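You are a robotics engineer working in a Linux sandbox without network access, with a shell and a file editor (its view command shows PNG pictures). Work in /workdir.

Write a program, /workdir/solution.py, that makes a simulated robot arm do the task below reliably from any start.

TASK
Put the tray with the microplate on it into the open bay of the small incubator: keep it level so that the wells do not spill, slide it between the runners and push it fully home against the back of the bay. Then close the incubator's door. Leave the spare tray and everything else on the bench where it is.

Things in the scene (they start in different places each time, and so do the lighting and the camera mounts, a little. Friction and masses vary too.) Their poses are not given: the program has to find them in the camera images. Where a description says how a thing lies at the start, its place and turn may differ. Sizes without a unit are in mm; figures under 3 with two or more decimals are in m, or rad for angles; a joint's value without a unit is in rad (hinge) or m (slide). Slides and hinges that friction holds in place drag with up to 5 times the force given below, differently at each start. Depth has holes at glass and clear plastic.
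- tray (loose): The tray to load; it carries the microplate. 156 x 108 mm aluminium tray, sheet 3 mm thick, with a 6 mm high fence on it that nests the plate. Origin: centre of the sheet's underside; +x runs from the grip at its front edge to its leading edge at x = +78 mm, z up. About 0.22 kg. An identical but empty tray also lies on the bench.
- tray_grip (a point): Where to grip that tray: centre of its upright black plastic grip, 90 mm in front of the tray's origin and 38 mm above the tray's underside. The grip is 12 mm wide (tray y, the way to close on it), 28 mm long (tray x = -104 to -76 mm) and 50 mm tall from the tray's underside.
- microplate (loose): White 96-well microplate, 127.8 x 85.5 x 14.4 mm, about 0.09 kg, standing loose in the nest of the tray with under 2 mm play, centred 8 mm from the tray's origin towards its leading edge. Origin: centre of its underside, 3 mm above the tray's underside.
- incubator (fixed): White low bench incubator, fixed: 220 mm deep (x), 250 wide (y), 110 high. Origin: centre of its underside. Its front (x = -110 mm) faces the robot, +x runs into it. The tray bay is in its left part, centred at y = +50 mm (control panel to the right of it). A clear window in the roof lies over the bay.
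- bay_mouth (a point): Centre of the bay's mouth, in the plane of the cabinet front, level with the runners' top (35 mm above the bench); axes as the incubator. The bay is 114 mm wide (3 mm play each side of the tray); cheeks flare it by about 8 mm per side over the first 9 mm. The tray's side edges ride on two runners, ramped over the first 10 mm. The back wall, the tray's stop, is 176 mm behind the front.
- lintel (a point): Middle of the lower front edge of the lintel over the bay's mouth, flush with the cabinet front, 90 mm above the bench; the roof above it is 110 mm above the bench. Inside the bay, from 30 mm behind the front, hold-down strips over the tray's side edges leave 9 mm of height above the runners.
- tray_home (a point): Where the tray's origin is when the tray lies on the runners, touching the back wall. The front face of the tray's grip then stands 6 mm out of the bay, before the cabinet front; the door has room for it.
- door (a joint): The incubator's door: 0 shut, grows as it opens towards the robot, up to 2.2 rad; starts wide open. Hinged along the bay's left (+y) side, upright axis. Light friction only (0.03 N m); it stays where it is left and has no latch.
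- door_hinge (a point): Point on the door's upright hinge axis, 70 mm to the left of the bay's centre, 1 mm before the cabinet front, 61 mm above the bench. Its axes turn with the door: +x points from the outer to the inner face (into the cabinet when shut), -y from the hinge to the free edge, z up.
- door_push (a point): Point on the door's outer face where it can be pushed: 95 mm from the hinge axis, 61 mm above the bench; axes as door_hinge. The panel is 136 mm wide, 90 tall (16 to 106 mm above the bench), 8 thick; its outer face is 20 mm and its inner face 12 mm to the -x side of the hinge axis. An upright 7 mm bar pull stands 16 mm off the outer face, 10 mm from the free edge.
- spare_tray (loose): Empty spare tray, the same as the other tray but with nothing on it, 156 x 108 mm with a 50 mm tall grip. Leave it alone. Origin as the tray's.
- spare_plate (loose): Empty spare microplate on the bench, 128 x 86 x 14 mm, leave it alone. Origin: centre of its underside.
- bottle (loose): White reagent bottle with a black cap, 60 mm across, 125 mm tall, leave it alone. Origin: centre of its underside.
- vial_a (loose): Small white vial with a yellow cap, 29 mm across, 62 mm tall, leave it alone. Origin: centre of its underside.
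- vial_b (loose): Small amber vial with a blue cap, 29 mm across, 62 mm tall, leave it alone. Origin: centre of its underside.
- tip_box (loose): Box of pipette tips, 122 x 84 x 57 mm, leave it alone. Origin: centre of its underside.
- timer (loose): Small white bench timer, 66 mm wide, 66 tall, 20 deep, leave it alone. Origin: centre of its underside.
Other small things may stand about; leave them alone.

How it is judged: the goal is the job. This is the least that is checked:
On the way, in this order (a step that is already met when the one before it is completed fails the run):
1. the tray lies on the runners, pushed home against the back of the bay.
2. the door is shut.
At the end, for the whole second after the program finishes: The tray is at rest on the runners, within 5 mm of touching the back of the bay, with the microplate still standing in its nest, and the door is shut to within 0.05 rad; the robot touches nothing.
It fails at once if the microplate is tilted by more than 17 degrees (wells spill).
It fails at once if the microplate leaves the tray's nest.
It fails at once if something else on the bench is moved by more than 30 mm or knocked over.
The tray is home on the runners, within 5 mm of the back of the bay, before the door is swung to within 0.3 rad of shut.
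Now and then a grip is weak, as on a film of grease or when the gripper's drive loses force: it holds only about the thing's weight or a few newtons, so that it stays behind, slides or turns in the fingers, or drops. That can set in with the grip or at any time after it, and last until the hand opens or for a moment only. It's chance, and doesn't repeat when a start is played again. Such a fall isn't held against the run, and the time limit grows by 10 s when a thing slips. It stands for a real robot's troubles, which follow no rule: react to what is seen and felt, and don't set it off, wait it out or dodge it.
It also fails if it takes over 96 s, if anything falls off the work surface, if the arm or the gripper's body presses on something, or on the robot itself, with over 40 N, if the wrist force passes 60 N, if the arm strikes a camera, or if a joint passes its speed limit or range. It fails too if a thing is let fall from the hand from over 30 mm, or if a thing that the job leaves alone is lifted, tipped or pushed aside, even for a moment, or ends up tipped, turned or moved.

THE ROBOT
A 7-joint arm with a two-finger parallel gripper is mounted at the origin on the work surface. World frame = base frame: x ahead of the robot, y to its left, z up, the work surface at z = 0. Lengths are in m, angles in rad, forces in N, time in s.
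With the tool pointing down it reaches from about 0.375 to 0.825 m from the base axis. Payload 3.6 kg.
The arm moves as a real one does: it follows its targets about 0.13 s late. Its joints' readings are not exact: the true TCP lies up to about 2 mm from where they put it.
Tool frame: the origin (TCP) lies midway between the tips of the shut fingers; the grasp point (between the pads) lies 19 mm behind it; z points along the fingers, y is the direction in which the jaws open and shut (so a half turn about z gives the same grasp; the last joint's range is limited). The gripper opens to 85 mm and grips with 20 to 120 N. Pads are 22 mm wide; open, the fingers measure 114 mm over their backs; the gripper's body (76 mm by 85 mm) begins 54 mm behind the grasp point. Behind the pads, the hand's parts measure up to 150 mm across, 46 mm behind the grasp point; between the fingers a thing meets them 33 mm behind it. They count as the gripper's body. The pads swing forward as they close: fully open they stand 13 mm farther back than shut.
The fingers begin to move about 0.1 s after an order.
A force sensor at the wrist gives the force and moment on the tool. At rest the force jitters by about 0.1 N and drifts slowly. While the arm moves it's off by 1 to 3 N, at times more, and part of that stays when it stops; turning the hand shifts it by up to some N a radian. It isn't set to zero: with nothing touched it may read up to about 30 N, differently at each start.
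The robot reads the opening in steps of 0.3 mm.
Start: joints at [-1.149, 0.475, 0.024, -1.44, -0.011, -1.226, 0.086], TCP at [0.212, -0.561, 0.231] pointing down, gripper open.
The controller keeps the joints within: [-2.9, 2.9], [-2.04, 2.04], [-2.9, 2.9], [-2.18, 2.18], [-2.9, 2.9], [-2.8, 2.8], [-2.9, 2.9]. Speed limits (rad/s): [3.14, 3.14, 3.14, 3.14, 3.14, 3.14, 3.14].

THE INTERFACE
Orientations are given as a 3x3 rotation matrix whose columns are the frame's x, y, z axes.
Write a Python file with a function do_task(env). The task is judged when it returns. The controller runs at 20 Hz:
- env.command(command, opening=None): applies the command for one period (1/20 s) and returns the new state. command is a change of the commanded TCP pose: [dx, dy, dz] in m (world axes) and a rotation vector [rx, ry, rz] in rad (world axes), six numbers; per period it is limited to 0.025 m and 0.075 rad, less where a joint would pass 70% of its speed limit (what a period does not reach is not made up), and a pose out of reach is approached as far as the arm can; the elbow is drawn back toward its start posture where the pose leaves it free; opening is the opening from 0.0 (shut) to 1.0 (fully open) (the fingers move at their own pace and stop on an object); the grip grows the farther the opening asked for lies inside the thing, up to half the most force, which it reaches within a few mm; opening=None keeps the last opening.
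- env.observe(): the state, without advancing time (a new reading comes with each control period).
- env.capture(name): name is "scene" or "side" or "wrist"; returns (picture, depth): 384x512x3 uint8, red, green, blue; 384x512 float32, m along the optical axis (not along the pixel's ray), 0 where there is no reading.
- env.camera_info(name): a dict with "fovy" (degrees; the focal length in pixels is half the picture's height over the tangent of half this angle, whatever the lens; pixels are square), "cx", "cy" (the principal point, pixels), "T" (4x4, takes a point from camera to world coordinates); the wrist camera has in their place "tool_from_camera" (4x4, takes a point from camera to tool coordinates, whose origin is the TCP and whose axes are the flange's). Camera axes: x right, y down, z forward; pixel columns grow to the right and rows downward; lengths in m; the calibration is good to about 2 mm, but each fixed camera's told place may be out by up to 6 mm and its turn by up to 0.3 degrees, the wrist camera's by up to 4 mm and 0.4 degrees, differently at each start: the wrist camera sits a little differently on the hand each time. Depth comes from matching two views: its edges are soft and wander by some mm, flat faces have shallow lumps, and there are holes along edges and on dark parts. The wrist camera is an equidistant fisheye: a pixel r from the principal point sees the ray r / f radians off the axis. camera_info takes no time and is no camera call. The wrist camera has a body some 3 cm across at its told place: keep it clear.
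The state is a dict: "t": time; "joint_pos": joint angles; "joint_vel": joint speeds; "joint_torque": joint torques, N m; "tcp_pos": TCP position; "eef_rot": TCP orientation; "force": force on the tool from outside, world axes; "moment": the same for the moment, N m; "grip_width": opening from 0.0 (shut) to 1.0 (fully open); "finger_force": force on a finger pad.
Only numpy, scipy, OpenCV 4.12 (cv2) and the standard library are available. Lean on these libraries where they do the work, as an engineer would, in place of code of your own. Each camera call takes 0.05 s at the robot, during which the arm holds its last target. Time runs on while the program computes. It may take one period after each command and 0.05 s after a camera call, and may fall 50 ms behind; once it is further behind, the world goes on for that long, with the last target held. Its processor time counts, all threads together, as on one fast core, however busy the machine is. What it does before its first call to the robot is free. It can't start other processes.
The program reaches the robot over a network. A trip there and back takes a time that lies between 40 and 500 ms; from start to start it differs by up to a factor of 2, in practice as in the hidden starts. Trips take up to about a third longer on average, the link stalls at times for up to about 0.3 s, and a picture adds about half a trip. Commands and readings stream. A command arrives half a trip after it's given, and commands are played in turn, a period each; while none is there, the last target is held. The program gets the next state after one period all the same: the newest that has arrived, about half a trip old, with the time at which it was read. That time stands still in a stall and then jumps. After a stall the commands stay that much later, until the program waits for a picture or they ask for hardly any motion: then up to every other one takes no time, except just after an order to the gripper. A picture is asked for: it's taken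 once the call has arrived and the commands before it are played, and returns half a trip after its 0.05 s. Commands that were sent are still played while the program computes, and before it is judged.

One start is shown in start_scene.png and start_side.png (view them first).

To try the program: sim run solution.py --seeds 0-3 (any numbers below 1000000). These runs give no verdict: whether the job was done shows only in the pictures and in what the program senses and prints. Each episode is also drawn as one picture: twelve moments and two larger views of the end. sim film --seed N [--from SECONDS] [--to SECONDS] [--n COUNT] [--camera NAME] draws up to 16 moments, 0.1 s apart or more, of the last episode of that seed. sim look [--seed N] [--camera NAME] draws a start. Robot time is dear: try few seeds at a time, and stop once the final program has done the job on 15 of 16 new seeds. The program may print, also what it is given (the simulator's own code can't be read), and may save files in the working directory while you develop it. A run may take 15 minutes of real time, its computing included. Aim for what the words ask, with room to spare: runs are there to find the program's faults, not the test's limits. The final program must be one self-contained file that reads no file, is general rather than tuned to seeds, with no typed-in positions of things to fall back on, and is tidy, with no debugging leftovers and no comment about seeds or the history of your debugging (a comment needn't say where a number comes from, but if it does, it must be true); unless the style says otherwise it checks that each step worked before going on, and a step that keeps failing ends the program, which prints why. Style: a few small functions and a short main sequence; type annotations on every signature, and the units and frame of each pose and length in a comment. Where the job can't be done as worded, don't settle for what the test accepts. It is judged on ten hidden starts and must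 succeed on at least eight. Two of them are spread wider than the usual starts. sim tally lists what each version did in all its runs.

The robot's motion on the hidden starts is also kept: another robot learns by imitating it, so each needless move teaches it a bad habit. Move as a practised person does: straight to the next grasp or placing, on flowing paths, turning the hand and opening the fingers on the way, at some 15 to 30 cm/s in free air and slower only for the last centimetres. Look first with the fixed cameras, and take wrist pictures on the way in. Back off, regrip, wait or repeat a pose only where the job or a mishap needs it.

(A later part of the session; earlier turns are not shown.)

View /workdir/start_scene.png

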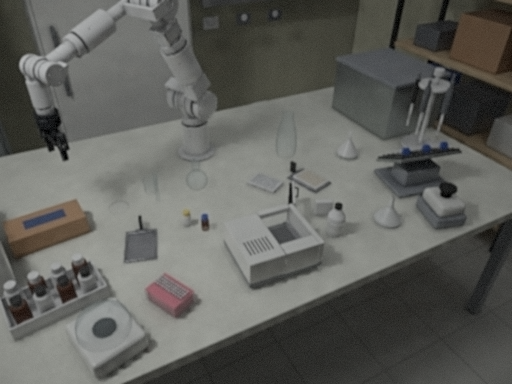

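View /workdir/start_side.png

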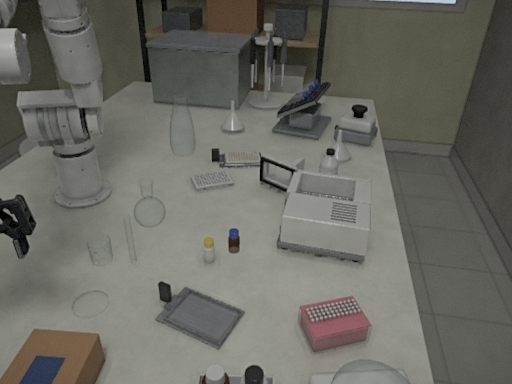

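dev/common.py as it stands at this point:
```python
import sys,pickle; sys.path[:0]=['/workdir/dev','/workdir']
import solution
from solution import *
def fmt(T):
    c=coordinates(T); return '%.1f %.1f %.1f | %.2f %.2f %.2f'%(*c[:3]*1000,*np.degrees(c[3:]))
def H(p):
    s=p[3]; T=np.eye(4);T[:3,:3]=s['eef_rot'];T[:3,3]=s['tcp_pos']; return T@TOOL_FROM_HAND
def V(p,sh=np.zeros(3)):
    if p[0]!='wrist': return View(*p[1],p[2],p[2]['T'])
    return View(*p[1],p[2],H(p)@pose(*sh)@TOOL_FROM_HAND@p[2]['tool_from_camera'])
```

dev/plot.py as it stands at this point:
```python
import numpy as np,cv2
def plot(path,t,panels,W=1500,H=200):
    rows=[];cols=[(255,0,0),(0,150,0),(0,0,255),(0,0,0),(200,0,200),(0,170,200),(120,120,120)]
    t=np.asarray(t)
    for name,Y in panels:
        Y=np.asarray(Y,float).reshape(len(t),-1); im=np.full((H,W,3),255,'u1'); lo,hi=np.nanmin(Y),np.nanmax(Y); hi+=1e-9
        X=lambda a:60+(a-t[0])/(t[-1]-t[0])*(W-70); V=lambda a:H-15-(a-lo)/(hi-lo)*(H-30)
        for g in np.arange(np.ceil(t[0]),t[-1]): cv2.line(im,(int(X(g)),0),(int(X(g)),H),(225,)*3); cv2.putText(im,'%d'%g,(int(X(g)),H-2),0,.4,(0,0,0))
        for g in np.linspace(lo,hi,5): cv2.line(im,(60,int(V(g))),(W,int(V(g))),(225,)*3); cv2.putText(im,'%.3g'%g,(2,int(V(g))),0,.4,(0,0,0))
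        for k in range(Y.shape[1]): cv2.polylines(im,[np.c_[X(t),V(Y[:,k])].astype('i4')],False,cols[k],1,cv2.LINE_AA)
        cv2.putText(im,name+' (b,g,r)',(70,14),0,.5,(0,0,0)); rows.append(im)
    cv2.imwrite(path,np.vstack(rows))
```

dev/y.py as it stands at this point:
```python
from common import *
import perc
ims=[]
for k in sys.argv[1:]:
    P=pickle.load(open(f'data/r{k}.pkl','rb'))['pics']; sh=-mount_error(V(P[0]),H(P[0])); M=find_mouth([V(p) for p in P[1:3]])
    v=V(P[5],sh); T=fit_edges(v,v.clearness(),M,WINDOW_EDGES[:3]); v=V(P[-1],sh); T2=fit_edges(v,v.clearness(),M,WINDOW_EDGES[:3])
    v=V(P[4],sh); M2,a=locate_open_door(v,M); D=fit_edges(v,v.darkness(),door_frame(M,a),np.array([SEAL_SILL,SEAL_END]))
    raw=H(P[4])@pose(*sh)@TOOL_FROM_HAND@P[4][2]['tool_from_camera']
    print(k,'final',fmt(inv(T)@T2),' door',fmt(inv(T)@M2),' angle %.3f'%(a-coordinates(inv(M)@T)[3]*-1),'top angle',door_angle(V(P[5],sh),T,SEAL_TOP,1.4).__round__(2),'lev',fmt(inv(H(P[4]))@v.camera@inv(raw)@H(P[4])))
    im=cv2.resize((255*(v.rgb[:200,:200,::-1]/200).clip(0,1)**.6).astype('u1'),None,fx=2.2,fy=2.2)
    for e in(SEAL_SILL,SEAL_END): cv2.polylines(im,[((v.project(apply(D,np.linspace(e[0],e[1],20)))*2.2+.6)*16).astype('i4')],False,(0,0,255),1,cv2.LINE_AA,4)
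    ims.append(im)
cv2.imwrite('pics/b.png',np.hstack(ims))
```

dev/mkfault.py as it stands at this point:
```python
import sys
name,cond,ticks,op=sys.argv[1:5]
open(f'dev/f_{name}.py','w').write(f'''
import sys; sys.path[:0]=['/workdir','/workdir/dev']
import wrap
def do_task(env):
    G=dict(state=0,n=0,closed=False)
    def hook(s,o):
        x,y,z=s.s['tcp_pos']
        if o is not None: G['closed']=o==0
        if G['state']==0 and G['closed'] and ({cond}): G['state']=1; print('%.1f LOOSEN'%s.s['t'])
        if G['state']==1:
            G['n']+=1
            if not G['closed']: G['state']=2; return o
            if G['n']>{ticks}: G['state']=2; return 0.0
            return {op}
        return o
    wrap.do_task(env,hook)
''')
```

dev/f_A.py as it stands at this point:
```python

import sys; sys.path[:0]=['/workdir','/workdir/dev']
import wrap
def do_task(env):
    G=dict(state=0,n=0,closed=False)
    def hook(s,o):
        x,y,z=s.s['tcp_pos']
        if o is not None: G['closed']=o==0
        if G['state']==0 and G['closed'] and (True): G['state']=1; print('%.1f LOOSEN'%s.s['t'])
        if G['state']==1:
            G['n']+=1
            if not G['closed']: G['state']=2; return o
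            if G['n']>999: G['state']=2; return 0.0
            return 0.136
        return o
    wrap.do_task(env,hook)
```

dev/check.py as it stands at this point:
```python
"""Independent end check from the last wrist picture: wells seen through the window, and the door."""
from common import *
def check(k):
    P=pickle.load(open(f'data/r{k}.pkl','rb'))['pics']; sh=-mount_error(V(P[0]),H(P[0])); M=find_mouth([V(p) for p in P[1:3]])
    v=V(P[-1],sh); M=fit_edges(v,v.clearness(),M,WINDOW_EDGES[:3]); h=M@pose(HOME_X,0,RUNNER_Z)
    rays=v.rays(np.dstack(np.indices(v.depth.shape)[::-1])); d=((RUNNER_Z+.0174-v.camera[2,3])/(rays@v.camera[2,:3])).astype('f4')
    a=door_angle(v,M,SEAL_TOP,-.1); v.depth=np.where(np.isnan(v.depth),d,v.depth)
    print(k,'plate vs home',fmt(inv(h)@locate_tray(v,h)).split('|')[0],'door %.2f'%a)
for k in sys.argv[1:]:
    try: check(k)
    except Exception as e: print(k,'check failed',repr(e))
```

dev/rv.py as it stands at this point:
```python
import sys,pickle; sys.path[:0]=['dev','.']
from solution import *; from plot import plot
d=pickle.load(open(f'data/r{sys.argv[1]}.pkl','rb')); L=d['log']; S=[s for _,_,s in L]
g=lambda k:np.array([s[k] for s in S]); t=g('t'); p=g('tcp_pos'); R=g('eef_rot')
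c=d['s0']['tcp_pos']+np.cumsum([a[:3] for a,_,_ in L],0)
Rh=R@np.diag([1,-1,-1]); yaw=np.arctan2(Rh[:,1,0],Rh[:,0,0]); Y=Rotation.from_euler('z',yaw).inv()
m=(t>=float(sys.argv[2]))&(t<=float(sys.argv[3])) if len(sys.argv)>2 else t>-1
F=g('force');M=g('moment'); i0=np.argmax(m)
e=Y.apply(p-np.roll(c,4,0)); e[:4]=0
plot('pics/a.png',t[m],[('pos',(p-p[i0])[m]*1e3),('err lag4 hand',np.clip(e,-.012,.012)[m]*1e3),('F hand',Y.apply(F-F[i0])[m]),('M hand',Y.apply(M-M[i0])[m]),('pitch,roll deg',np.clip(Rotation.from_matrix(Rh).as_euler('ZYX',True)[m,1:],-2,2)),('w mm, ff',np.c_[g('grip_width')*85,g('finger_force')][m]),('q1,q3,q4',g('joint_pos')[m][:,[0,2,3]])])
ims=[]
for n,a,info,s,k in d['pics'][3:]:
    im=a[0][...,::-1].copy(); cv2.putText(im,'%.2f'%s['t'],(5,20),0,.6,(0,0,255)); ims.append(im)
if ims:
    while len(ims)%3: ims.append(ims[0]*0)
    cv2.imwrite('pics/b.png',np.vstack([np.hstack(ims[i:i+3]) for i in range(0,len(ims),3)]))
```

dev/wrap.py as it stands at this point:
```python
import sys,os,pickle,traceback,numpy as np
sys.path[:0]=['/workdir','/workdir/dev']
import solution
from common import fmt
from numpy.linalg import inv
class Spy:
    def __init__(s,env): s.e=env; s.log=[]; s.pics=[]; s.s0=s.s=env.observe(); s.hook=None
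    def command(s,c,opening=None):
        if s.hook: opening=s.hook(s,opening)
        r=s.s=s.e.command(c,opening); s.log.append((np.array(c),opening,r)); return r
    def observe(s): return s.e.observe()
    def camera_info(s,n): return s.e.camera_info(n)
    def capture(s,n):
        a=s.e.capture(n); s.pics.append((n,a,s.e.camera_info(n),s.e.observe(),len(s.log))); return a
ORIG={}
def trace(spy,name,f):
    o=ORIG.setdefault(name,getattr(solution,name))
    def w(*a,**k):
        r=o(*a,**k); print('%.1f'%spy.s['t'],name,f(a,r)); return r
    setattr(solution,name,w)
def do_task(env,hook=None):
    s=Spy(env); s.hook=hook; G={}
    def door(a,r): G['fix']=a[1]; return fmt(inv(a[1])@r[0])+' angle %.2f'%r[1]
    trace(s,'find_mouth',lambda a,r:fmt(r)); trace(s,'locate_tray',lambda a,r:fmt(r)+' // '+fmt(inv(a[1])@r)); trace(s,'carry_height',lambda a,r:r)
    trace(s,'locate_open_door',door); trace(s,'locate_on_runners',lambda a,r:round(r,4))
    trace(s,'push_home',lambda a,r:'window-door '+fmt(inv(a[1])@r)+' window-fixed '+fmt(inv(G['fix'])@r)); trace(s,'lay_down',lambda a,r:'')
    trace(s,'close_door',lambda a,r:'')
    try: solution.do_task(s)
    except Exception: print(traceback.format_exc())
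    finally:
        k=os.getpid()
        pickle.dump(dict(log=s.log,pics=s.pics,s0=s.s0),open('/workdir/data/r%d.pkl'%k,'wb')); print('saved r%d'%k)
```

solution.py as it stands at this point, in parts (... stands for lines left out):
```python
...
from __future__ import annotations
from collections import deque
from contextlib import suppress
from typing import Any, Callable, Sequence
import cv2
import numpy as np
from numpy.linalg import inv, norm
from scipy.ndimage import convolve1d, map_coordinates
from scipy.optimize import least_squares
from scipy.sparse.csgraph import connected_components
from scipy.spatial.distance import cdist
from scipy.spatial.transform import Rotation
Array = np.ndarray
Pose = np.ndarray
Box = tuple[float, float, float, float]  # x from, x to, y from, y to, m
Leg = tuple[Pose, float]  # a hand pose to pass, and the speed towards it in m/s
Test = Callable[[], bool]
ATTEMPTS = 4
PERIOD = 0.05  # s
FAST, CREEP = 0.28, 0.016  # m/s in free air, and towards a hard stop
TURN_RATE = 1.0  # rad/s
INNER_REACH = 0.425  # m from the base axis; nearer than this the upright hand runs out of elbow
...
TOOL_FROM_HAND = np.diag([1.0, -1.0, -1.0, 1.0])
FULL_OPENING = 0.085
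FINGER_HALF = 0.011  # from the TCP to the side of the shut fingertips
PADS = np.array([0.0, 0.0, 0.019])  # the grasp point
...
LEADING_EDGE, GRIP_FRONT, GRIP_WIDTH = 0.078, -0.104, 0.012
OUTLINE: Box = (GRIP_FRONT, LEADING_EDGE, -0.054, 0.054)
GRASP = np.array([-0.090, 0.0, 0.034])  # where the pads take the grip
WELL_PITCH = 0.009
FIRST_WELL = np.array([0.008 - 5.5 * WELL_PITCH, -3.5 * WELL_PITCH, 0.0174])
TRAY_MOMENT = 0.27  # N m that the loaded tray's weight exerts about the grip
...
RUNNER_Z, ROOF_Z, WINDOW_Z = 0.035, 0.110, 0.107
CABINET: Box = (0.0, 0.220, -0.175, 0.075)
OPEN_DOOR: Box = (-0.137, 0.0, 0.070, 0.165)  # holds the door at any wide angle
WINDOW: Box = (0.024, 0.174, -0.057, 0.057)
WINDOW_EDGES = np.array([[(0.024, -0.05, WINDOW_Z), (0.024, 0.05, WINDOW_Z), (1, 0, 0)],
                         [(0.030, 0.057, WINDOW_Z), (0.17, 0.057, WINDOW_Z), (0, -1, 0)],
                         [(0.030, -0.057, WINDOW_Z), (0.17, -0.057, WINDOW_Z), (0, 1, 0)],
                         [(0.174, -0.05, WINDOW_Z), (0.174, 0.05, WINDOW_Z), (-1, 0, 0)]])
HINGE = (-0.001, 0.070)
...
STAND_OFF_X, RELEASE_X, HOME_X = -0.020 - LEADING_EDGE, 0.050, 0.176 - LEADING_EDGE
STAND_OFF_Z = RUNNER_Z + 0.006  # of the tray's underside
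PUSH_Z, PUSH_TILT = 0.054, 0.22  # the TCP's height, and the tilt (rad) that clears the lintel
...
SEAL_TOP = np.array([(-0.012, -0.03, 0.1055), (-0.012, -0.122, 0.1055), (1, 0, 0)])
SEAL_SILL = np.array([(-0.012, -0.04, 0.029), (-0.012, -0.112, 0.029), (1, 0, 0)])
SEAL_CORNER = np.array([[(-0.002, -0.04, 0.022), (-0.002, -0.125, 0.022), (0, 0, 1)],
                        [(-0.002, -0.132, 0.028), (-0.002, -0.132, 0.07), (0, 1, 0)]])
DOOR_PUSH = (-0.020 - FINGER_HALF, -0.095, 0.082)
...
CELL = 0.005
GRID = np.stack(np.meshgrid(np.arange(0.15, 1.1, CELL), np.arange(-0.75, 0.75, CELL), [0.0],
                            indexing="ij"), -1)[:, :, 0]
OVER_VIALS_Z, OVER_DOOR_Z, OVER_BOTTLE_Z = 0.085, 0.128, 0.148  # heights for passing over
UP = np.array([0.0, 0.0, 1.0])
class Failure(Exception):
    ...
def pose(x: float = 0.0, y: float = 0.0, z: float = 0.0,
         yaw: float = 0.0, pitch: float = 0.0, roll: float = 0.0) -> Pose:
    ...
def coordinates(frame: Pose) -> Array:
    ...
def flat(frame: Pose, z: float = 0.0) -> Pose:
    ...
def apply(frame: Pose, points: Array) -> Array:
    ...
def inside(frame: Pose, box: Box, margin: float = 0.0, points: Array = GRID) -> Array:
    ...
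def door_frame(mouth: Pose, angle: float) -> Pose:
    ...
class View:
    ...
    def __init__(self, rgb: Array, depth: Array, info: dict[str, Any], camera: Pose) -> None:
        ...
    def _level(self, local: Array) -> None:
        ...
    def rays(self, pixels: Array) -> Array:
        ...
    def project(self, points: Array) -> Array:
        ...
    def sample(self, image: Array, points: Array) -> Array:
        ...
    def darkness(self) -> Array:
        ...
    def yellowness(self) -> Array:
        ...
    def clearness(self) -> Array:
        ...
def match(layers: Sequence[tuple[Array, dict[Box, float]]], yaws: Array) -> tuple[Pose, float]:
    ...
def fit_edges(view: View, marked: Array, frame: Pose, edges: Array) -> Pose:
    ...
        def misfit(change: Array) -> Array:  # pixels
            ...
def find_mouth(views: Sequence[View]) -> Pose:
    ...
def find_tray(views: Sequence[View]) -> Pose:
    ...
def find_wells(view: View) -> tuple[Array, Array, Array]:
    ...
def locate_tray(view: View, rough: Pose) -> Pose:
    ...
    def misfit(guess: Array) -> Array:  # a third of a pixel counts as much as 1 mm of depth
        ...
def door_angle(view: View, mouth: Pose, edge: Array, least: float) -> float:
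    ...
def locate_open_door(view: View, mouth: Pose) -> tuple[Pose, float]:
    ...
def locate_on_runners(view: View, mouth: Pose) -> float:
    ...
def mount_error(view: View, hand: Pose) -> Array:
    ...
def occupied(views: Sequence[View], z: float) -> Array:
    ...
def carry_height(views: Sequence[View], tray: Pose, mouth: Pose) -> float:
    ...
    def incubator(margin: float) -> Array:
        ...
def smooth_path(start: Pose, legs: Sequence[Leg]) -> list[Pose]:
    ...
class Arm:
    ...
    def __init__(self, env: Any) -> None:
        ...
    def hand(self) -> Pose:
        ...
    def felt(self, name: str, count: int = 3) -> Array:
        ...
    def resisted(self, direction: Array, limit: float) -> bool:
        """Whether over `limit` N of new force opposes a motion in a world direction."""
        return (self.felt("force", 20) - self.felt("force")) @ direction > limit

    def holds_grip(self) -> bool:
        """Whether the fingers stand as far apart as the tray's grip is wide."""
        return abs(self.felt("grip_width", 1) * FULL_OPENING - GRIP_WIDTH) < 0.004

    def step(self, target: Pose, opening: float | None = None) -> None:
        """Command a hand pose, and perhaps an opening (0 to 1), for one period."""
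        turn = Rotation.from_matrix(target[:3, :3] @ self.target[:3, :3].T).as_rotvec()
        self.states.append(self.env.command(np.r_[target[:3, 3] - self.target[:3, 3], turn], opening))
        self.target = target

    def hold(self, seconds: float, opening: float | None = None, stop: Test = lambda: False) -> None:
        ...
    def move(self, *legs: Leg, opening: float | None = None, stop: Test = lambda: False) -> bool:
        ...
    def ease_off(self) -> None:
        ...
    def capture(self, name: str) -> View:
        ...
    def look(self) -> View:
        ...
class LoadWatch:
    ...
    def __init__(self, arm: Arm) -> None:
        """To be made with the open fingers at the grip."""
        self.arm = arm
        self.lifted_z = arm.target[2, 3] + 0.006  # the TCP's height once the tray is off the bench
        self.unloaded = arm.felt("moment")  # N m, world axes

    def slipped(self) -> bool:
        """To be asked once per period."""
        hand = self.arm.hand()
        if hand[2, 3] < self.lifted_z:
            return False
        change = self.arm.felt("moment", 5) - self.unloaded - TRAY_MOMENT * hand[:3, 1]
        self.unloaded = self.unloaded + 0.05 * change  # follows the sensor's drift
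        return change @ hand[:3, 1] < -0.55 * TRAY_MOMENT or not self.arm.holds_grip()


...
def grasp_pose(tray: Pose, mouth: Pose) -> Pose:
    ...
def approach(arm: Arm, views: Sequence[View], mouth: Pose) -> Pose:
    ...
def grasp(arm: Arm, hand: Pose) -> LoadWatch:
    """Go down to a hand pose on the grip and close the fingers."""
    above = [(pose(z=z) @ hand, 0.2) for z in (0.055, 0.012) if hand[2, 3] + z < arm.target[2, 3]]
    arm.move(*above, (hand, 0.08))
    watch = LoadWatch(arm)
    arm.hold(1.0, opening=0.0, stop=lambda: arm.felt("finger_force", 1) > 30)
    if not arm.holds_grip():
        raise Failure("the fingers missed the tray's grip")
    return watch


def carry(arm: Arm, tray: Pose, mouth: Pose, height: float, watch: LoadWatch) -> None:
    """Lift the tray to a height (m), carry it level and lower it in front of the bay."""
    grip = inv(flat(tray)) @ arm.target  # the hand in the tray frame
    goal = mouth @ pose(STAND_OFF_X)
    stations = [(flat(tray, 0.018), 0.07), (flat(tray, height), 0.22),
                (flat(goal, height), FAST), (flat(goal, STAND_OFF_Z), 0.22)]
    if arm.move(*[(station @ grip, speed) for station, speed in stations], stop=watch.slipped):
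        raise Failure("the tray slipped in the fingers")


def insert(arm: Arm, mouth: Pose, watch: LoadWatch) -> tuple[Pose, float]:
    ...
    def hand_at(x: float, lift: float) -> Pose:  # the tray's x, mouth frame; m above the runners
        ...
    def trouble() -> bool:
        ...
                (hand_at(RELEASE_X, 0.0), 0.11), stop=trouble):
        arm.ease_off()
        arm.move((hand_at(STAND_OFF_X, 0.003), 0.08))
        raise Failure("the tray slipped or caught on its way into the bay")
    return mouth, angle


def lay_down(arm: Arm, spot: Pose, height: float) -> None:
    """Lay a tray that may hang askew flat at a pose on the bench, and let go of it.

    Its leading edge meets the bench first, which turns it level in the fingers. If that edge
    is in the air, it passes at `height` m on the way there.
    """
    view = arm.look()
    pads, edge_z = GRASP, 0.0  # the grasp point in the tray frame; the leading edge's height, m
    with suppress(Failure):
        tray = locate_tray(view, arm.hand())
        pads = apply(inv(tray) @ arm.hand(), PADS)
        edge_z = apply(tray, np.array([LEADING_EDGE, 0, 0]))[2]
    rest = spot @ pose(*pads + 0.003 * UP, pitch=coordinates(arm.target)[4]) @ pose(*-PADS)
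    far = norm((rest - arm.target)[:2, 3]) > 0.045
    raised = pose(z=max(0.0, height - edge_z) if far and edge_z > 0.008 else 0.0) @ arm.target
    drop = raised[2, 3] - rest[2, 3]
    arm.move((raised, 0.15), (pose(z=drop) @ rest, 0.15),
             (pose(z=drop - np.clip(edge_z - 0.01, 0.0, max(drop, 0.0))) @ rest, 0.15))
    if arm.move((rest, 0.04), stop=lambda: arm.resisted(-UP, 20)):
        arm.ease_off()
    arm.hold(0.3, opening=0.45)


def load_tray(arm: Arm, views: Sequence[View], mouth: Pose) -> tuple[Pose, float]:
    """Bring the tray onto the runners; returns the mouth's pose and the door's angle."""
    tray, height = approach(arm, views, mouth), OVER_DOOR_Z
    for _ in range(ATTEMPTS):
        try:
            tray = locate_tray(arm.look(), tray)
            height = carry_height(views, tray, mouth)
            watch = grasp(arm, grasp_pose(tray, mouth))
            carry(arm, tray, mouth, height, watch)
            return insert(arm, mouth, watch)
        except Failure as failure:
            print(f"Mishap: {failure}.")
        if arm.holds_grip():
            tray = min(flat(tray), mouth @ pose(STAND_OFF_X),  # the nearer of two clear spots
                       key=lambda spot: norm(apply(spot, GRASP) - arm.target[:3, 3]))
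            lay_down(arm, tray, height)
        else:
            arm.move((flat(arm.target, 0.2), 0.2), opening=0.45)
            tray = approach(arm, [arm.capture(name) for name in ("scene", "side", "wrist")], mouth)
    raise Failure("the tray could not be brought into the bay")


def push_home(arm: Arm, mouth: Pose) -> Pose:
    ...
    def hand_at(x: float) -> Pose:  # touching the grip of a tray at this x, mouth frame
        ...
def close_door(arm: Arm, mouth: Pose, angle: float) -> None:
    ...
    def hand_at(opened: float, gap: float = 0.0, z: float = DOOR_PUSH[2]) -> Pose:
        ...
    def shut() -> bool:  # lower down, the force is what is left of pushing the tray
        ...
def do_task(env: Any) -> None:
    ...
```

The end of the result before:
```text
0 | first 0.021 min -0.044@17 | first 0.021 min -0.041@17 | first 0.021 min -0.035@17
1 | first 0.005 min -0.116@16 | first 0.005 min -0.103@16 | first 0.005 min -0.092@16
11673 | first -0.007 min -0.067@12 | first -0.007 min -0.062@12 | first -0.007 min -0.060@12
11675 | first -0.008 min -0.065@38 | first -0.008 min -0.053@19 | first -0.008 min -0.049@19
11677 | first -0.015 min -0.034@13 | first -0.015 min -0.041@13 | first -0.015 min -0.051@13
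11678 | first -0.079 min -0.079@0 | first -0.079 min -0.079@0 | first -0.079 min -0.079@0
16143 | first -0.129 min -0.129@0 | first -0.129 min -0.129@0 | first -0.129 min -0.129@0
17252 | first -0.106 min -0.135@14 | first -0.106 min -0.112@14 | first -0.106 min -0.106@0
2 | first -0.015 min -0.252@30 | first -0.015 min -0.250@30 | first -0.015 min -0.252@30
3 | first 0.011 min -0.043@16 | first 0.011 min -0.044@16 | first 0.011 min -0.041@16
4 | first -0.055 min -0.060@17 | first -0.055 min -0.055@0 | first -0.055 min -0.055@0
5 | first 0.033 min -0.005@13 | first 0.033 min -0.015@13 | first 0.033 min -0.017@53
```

```bash
cd /workdir; cat > dev/y.py <<'E'
from common import *
from plot import plot
pan=[]
for f in sys.argv[1:]:
    d=pickle.load(open(f'data/r{f}.pkl','rb')); L=d['log']; i0=[i for i,(_,o,_) in enumerate(L) if o==0][0]; S=[s for *_,s in L][i0-10:i0+80]
    M=np.array([s['moment'] for s in S]); F=np.array([s['force'] for s in S]); y=-np.array([s['eef_rot'][:,1] for s in S])
    pan.append((f,np.c_[((M-np.median(M[7:10],0))*y).sum(1),[s['tcp_pos'][2] for s in S],[s['finger_force']/600 for s in S],-(F-F[9])[:,2]/30]))
plot('pics/a.png',np.arange(90)*.05,pan,H=260)
E
python dev/y.py 17252 11678 1 4
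```

View /workdir/pics/a.png

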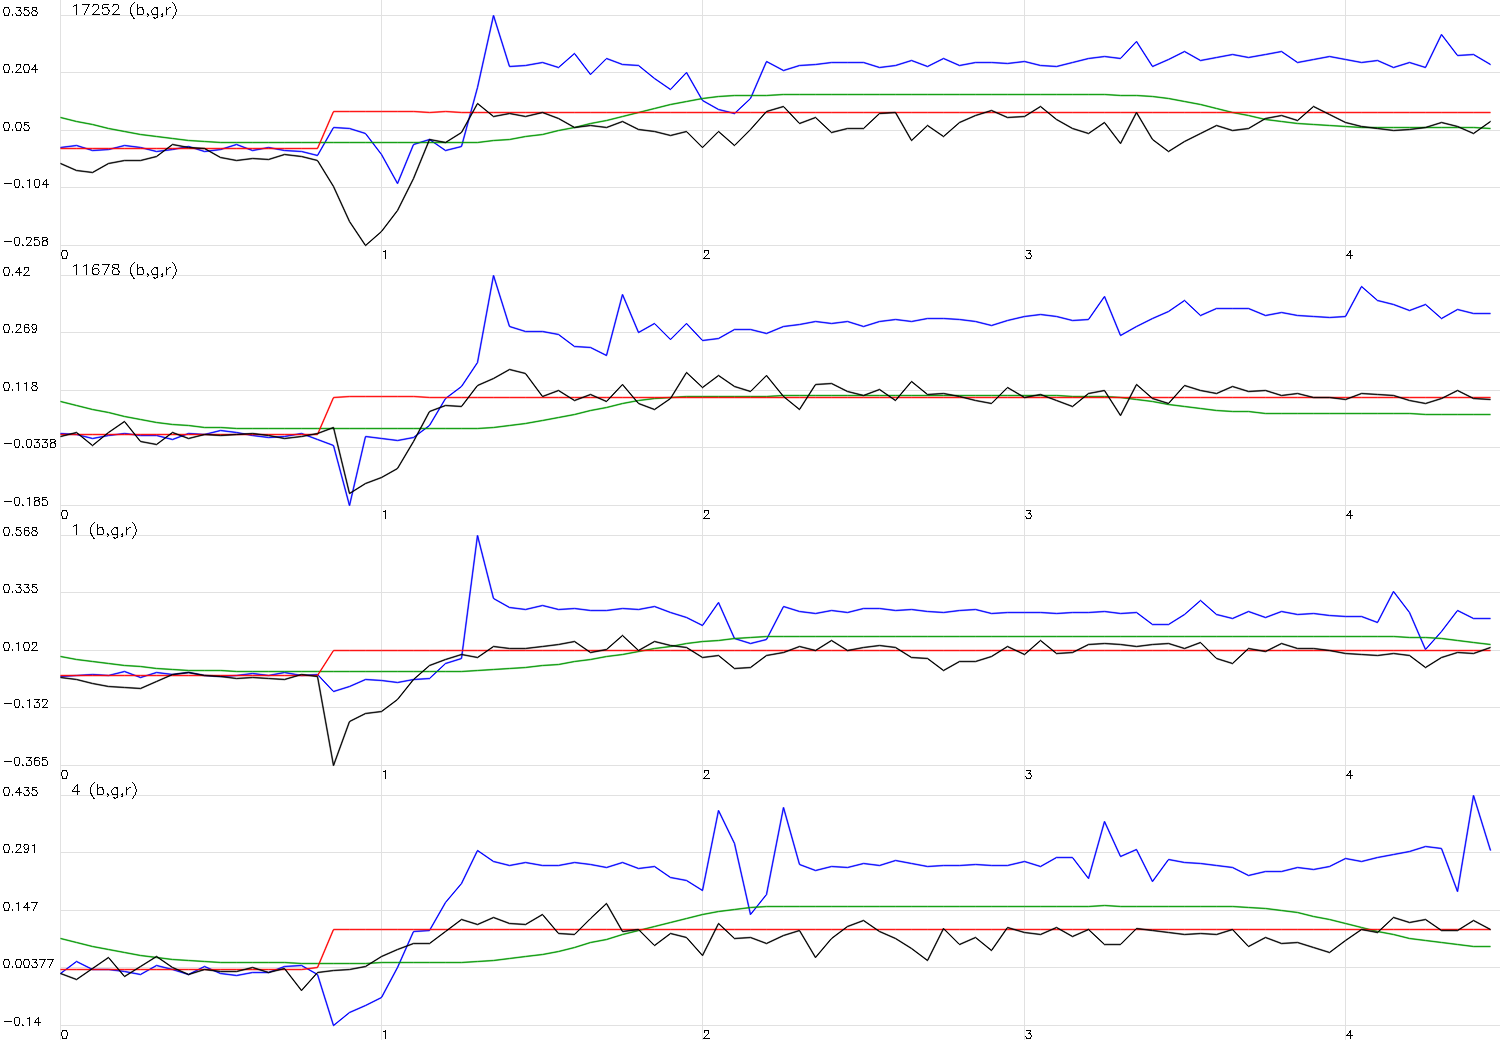

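```bash
cd /workdir; python - <<'E'
s=open('solution.py').read()
def rep(a,b):
    global s
    assert s.count(a)==1,a
    s=s.replace(a,b)
rep("arm.target[2, 3] + 0.006","arm.target[2, 3] + 0.009")
rep("0.05 * change","0.2 * change")
rep("< -0.55 * TRAY_MOMENT or not self.arm.holds_grip()","< -0.55 * TRAY_MOMENT or not self.arm.squeezes()")
rep('''    def step(self''','''    def squeezes(self) -> bool:
        """Whether the fingers press firmly on the tray's grip."""
        return self.holds_grip() and self.felt("finger_force", 1) > 30

    def step(self''')
rep('''stop=lambda: arm.felt("finger_force", 1) > 30)
    if not arm.holds_grip():
        raise Failure("the fingers missed the tray's grip")''','''stop=arm.squeezes)
    if not arm.squeezes():
        raise Failure("the fingers have no firm hold of the tray's grip")''')
rep("flat(tray, 0.018), 0.07","flat(tray, 0.026), 0.07")
open('solution.py','w').write(s)
s=open('dev/wrap.py').read()
s=s.replace("r=s.s=s.e.command(c,opening);","r=s.s=s.mask(s.e.command(c,opening));").replace("def observe(s): return s.e.observe()","""def observe(s): return s.mask(s.e.observe())
    def mask(s,r):
        if s.hook and .1<r['grip_width']<.15: r=dict(r,finger_force=58.)
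        return r""")
open('dev/wrap.py','w').write(s)
E
python dev/mkfault.py A True 999 0.1392; python dev/mkfault.py B "y>-.3 and z>.09" 2 0.142;  python dev/mkfault.py D "y<.27 and z>.13" 999 0.139
sim run dev/f_A.py --seeds 5;  sim run dev/f_B.py --seeds 9; sim run dev/f_D.py --seeds 2
```

```text
seed 5: ran (21.52 s, 0.49 s of it while the program computed)
  peaks (forces smoothed over 0.04 s; joint_speed as a share of its limit): {'wrist_N': 22.32, 'joint_speed': 0.33}
  printed:
    0.0 find_mouth 638.5 38.1 0.0 | -5.25 0.00 0.00
    2.5 locate_tray 494.2 -378.0 -0.1 | -26.96 0.04 -0.09 // 0.5 -3.1 -0.1 | -2.96 0.04 -0.09
    2.5 carry_height 0.085
    3.8 LOOSEN
    Mishap: the tray slipped in the fingers.
    4.9 locate_tray 488.1 -376.7 12.0 | -27.41 9.15 -0.02 // 85.4 -0.5 -31.3 | -0.34 9.15 -0.02
    6.8 lay_down 
    7.0 locate_tray 491.2 -378.1 -0.1 | -27.34 0.11 0.07 // -2.6 -1.5 -0.1 | -0.38 0.11 0.07
    7.0 carry_height 0.085
    10.8 locate_tray 541.3 46.6 42.1 | -5.00 0.11 -0.02 // 91.6 -0.0 -15.3 | 0.27 0.18 -0.02
    10.8 locate_open_door -0.3 0.6 0.0 | -0.00 0.00 0.00 angle 1.79
    13.5 locate_on_runners 0.0501
    16.0 push_home window-door 0.4 1.1 0.0 | 0.54 0.00 0.00 window-fixed 0.1 1.7 0.0 | 0.54 0.00 0.00
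    20.0 close_door 
    The tray is home and the door is shut.
    saved r18580
seed 5 drawn, picture: /workdir/pics/film_26_5.png
1 run
seed 9: ran (23.31 s, 0.34 s of it while the program computed)
  peaks (forces smoothed over 0.04 s; joint_speed as a share of its limit): {'wrist_N': 21.39, 'joint_speed': 0.4}
  printed:
    0.0 find_mouth 631.3 -32.6 0.0 | 6.40 0.00 0.00
    2.6 locate_tray 482.3 -422.8 0.2 | 12.73 -0.03 -0.03 // 3.3 6.8 0.2 | 4.73 -0.03 -0.03
    2.6 carry_height 0.085
    5.9 LOOSEN
    Mishap: the tray slipped in the fingers.
    6.3 locate_tray 522.7 -145.3 61.0 | 8.56 5.08 0.31 // 92.5 2.4 -41.3 | 0.02 5.29 0.36
    10.2 lay_down 
    10.3 locate_tray 531.4 -44.5 0.4 | 6.24 -0.10 -0.04 // -2.7 -0.8 0.4 | -0.16 -0.10 -0.04
    10.3 carry_height 0.041
    12.5 locate_tray 533.7 -40.7 40.7 | 6.30 0.16 -0.09 // 91.8 1.3 -15.6 | -0.17 0.13 -0.09
    12.5 locate_open_door 1.4 0.3 0.0 | 0.00 0.00 0.00 angle 1.78
    15.2 locate_on_runners 0.0482
    17.8 push_home window-door 0.3 -0.9 0.0 | 0.33 0.00 0.00 window-fixed 1.7 -0.6 0.0 | 0.33 0.00 0.00
    21.8 close_door 
    The tray is home and the door is shut.
    saved r19598
seed 9 drawn, picture: /workdir/pics/film_27_9.png
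1 run
seed 2: ran (23.45 s, 0.85 s of it while the program computed)
  peaks (forces smoothed over 0.04 s; joint_speed as a share of its limit): {'wrist_N': 57.11, 'joint_speed': 0.39}
  printed:
    0.0 find_mouth 616.4 -1.1 0.0 | -9.45 0.00 0.00
    4.8 locate_tray 510.2 310.2 0.4 | -37.07 -0.15 0.01 // 3.8 3.5 0.4 | 2.93 -0.15 0.01
    4.8 carry_height 0.128
    8.1 LOOSEN
    Mishap: the tray slipped in the fingers.
    8.6 locate_tray 514.9 70.2 119.0 | -15.29 8.18 -0.31 // 85.3 -1.7 -27.1 | 0.10 8.38 -0.39
    12.4 lay_down 
    Mishap: the microplate is not in the wrist camera's sight.
    Mishap: the microplate is not in the wrist camera's sight.
    Mishap: the microplate is not in the wrist camera's sight.
    Stopped: the tray could not be brought into the bay.
    saved r20610
seed 2 drawn, picture: /workdir/pics/film_28_2.png
1 run
```

```bash
cd /workdir; python dev/check.py 18580 19598; python dev/rv.py 20610 7 15; sim film --seed 2 --from 8 --to 13 --n 16 --camera side; sim tally | tail -4
```

View /workdir/pics/a.png

View /workdir/pics/b.png

```text
18580 plate vs home -0.5 -1.7 -0.4  door -0.00
19598 plate vs home 0.9 0.7 0.1  door -0.00
picture: /workdir/pics/part_1_2.png
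version 8, dev/f_A.py: 1 runs, on seeds 5; peak wrist force 22 N, highest fall 1 mm, largest shift of a thing to be left alone 0 mm
version 9, dev/f_B.py: 1 runs, on seeds 9; peak wrist force 21 N, highest fall 11 mm, largest shift of a thing to be left alone 8 mm
version 10, dev/f_D.py: 1 runs, on seeds 2; peak wrist force 57 N, highest fall 4 mm, largest shift of a thing to be left alone 0 mm
The program as it stands hasn't run.
```

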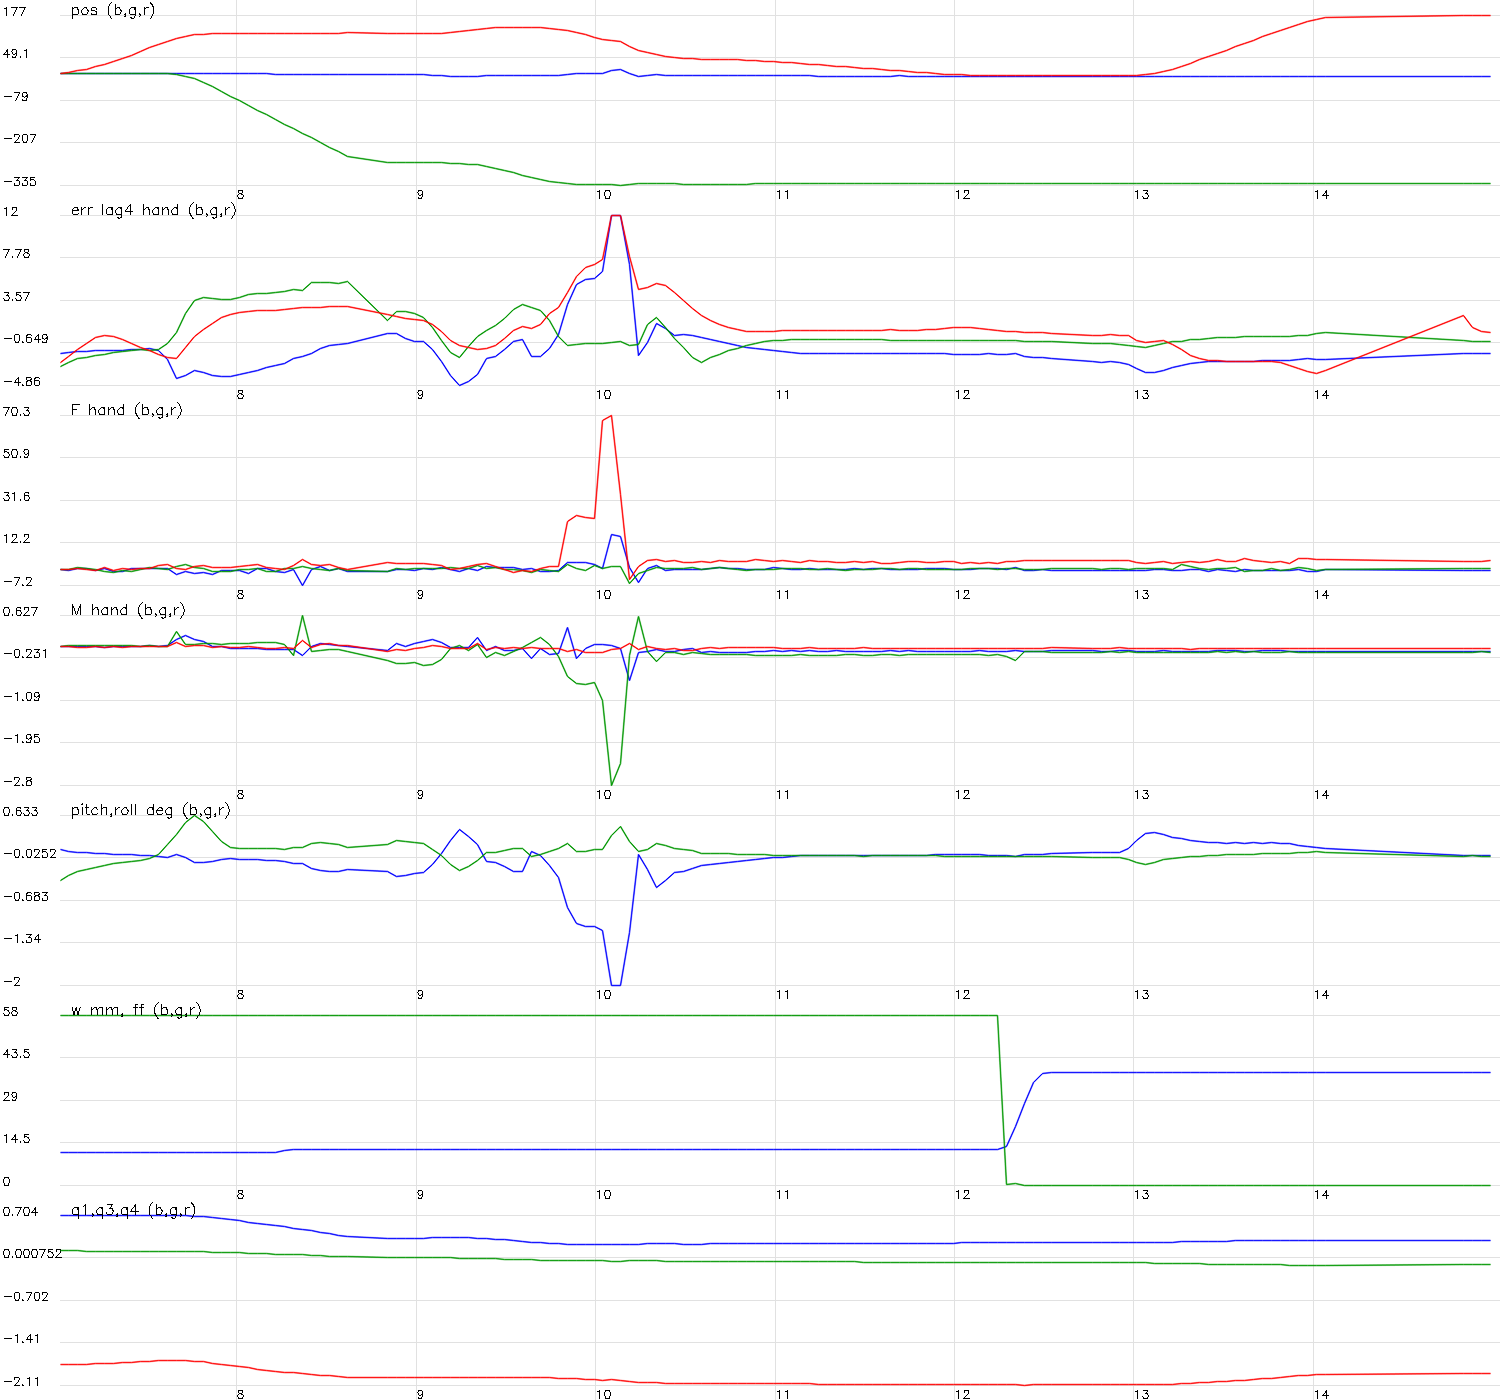

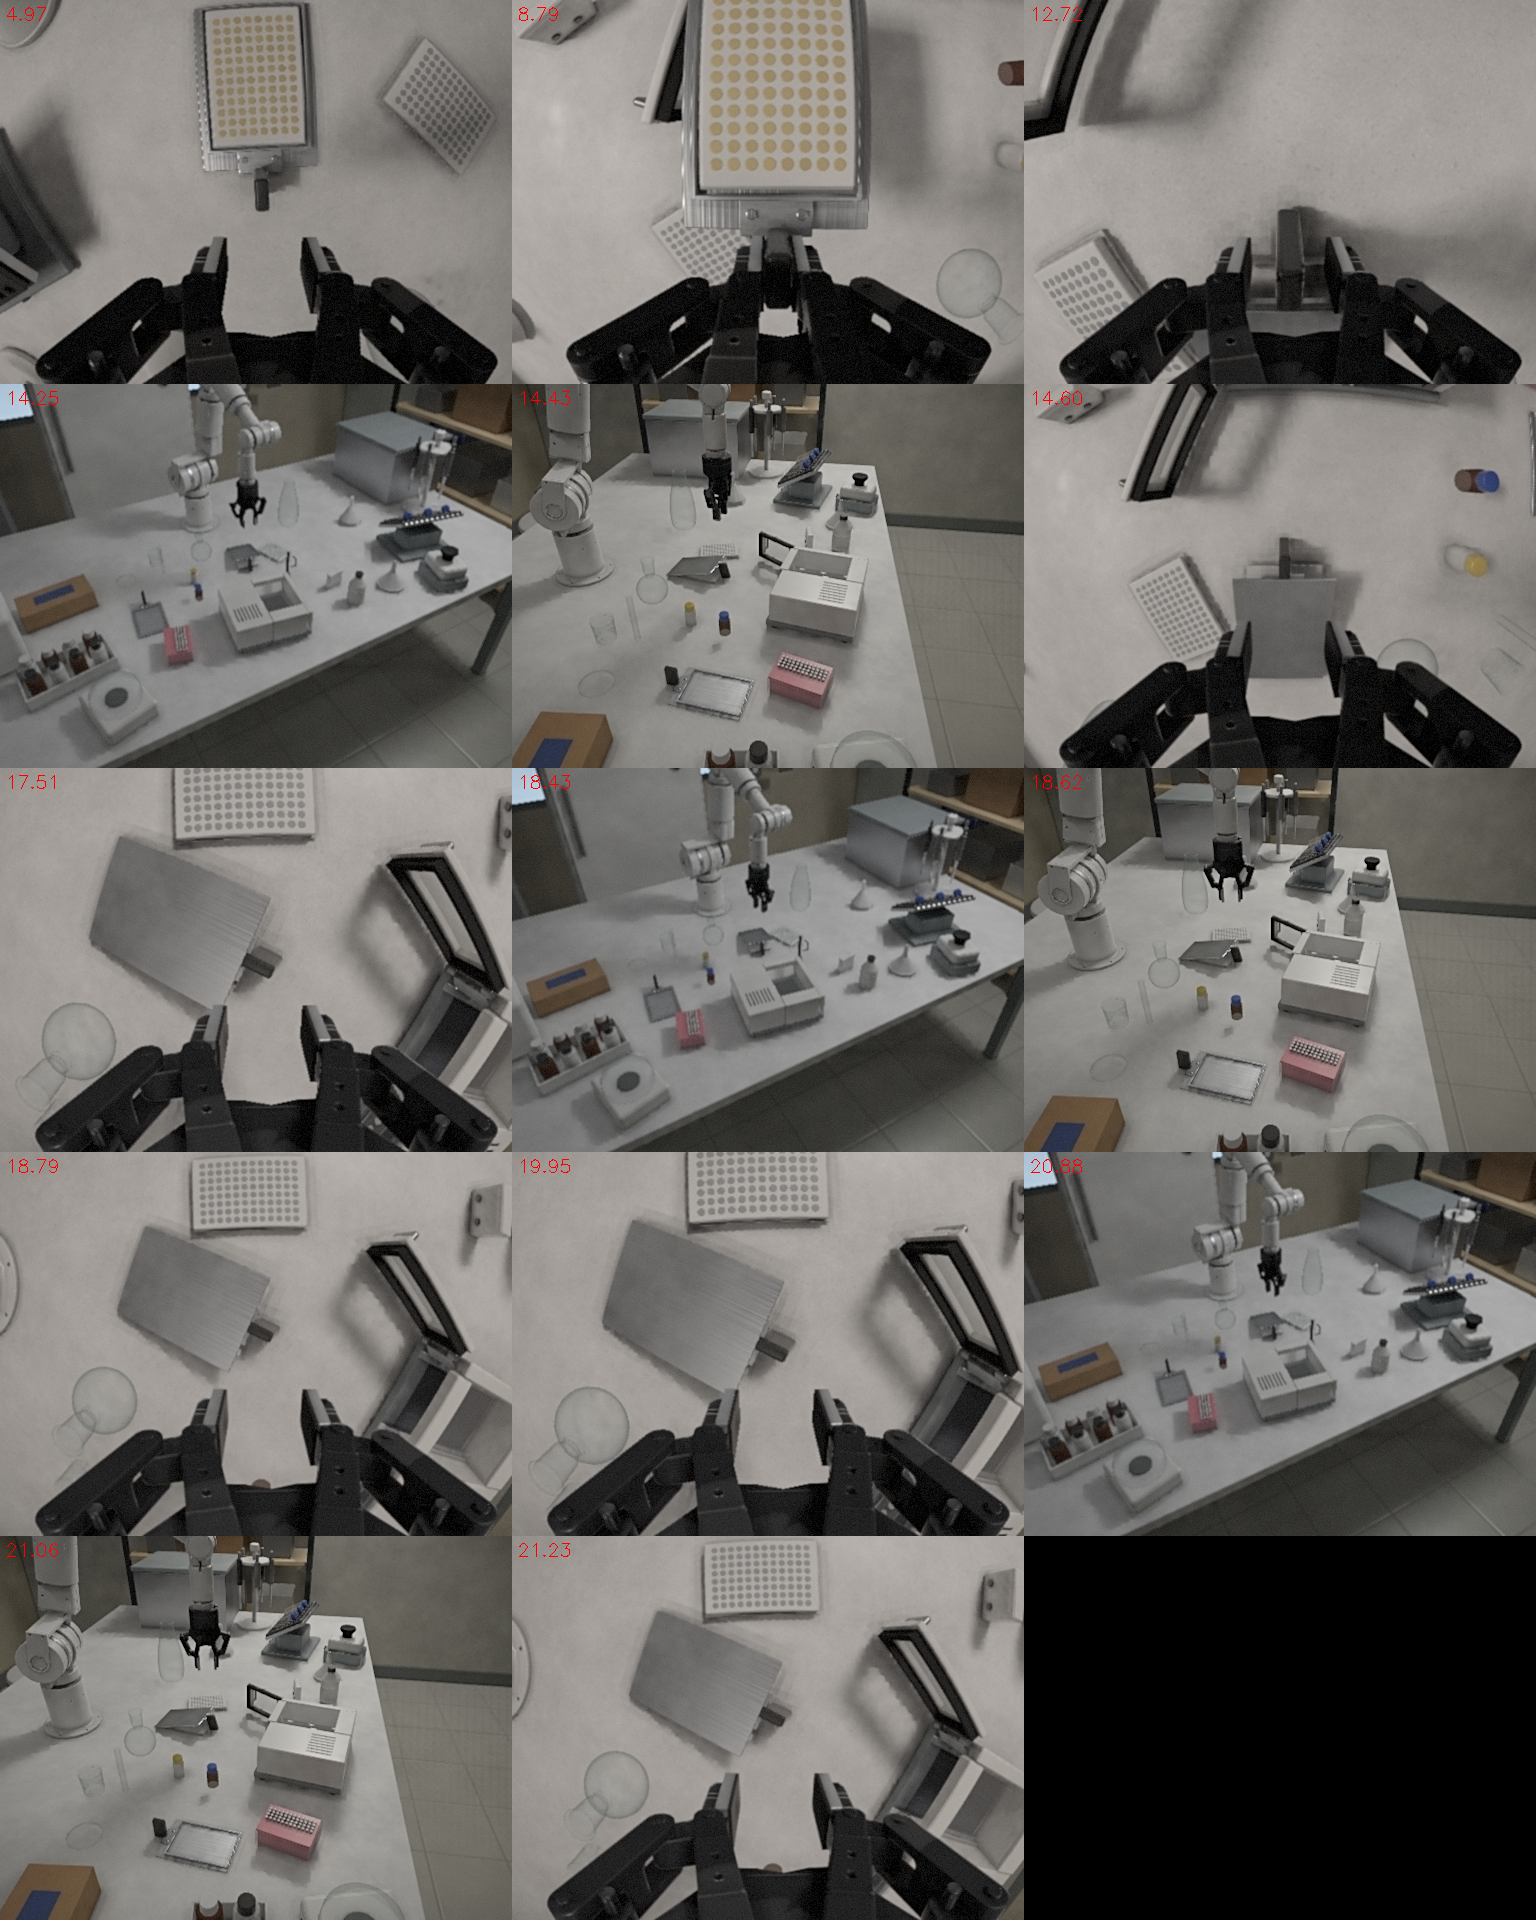

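```bash
cd /workdir; python - <<'E'
s=open('solution.py').read()
i=s.index('def lay_down'); j=s.index('def load_tray')
s=s[:i]+'''def hanging(arm: Arm) -> tuple[Array, float, float]:
    """How the tray hangs: the grasp point (tray frame, m), its tilt, its leading edge's height."""
    view = arm.look()
    tray = flat(arm.hand() @ pose(*PADS - GRASP), arm.hand()[2, 3] + PADS[2] - GRASP[2])
    with suppress(Failure):
        tray = locate_tray(view, tray)
    return apply(inv(tray) @ arm.hand(), PADS), coordinates(tray)[4], (tray @ pose(LEADING_EDGE))[2, 3]


def lay_down(arm: Arm, spot: Pose, height: float) -> None:
    """Lay a tray that may hang askew at a pose on the bench, and let go of it.

    Its leading edge, passing things at `height` m, is set down first; lowering the hand about
    that edge then turns the tray level in the fingers.
    """
    def hand_at(tilted: float, lift: float) -> Pose:  # the leading edge `lift` m above its place
        tray = spot @ pose(LEADING_EDGE, 0, lift, pitch=tilted) @ pose(-LEADING_EDGE)
        return pose(*apply(tray, pads), coordinates(spot)[3], lean) @ pose(*-PADS)

    lean = coordinates(arm.target)[4]
    pads, tilt, edge_z = hanging(arm)
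    far = norm((hand_at(tilt, 0.0) - arm.target)[:2, 3]) > 0.045
    if far and (edge_z > 0.008 or tilt > 0.7):  # a gentle slope can slide along the bench
        rise = max(0.0, height - edge_z)
        arm.move((pose(z=rise) @ arm.target, 0.15), (hand_at(tilt, edge_z + rise), 0.15))
        pads, tilt, edge_z = hanging(arm)
    arc = [(hand_at(tilted, 0.003), 0.07) for tilted in np.linspace(tilt, 0.0, 6)]
    if arm.move((hand_at(tilt, edge_z), 0.15), (hand_at(tilt, np.clip(edge_z, 0.003, 0.02)), 0.15), *arc,
                stop=lambda: arm.resisted(-UP, 20)):
        arm.ease_off()
    arm.hold(0.3, opening=0.45)


'''+s[j:]
open('solution.py','w').write(s)
E
python dev/mkfault.py E "y<.2 and z>.13" 3 0.139; sim run dev/f_D.py --seeds 2; sim run dev/f_E.py --seeds 4; sim tally | tail -3
```

```text
seed 2: ran (30.77 s, 0.45 s of it while the program computed)
  peaks (forces smoothed over 0.04 s; joint_speed as a share of its limit): {'wrist_N': 21.11, 'joint_speed': 0.65}
  printed:
    0.0 find_mouth 616.4 -1.1 0.0 | -9.45 0.00 0.00
    4.8 locate_tray 510.2 310.3 0.4 | -37.05 -0.19 0.05 // 3.8 3.5 0.4 | 2.95 -0.19 0.05
    4.8 carry_height 0.128
    8.0 LOOSEN
    Mishap: the tray slipped in the fingers.
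    8.6 locate_tray 514.9 70.1 119.0 | -15.36 8.24 -0.27 // -4.6 -1.7 -11.8 | 0.07 8.24 -0.27
    11.0 lay_down 
    11.2 locate_tray 363.5 36.0 13.0 | -9.68 10.93 0.14 // -157.6 -4.9 13.0 | -0.23 10.93 0.14
    11.2 carry_height 0.085
    Mishap: the tray slipped in the fingers.
    16.5 locate_tray 343.9 38.6 0.5 | -10.19 -0.07 -0.18 // -0.9 -1.6 0.5 | -2.19 -0.07 -0.18
    16.5 carry_height 0.085
    20.2 locate_tray 520.6 15.2 43.7 | -9.26 0.26 -0.16 // 92.1 -1.1 -3.8 | 0.11 -8.38 -0.10
    20.2 locate_open_door -1.8 -1.7 0.0 | -0.00 0.00 0.00 angle 2.00
    23.0 locate_on_runners 0.0551
    25.3 push_home window-door -0.1 1.1 0.0 | 0.61 0.00 0.00 window-fixed -1.9 -0.6 0.0 | 0.61 0.00 0.00
    29.3 close_door 
    The tray is home and the door is shut.
    saved r23064
seed 2 drawn, picture: /workdir/pics/film_29_2.png
1 run
seed 4: ran (23.43 s, 0.33 s of it while the program computed)
  peaks (forces smoothed over 0.04 s; joint_speed as a share of its limit): {'wrist_N': 22.02, 'joint_speed': 0.33}
  printed:
    0.0 find_mouth 651.2 17.2 0.0 | -9.49 0.00 0.00
    4.5 locate_tray 592.7 264.8 0.3 | -9.49 -0.06 -0.07 // 2.7 0.2 0.3 | -1.49 -0.06 -0.07
    4.5 carry_height 0.128
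    7.8 LOOSEN
    Mishap: the tray slipped in the fingers.
    8.3 locate_tray 550.8 36.8 102.0 | -9.22 8.40 0.02 // -3.8 -1.7 -10.4 | 0.23 8.40 0.02
    10.3 lay_down 
    10.5 locate_tray 554.3 32.6 0.5 | -9.37 -0.04 0.01 // -0.1 -0.8 0.5 | 0.13 -0.04 0.01
    10.5 carry_height 0.041
    12.5 locate_tray 553.6 34.1 40.7 | -8.78 0.24 0.02 // 91.3 -0.8 -15.8 | 0.57 0.21 0.02
    12.5 locate_open_door -0.3 4.0 0.0 | 0.00 0.00 0.00 angle 1.89
    15.2 locate_on_runners 0.0477
    17.8 push_home window-door 0.3 -0.3 0.0 | 0.67 0.00 0.00 window-fixed 0.0 3.7 0.0 | 0.67 0.00 0.00
    21.9 close_door 
    The tray is home and the door is shut.
    saved r24602
seed 4 drawn, picture: /workdir/pics/film_30_4.png
1 run
version 10, dev/f_D.py: 2 runs, on seeds 2; peak wrist force 57 N, highest fall 32 mm, largest shift of a thing to be left alone 0 mm
version 11, dev/f_E.py: 1 runs, on seeds 4; peak wrist force 22 N, highest fall 2 mm, largest shift of a thing to be left alone 0 mm
The program as it stands hasn't run.
```

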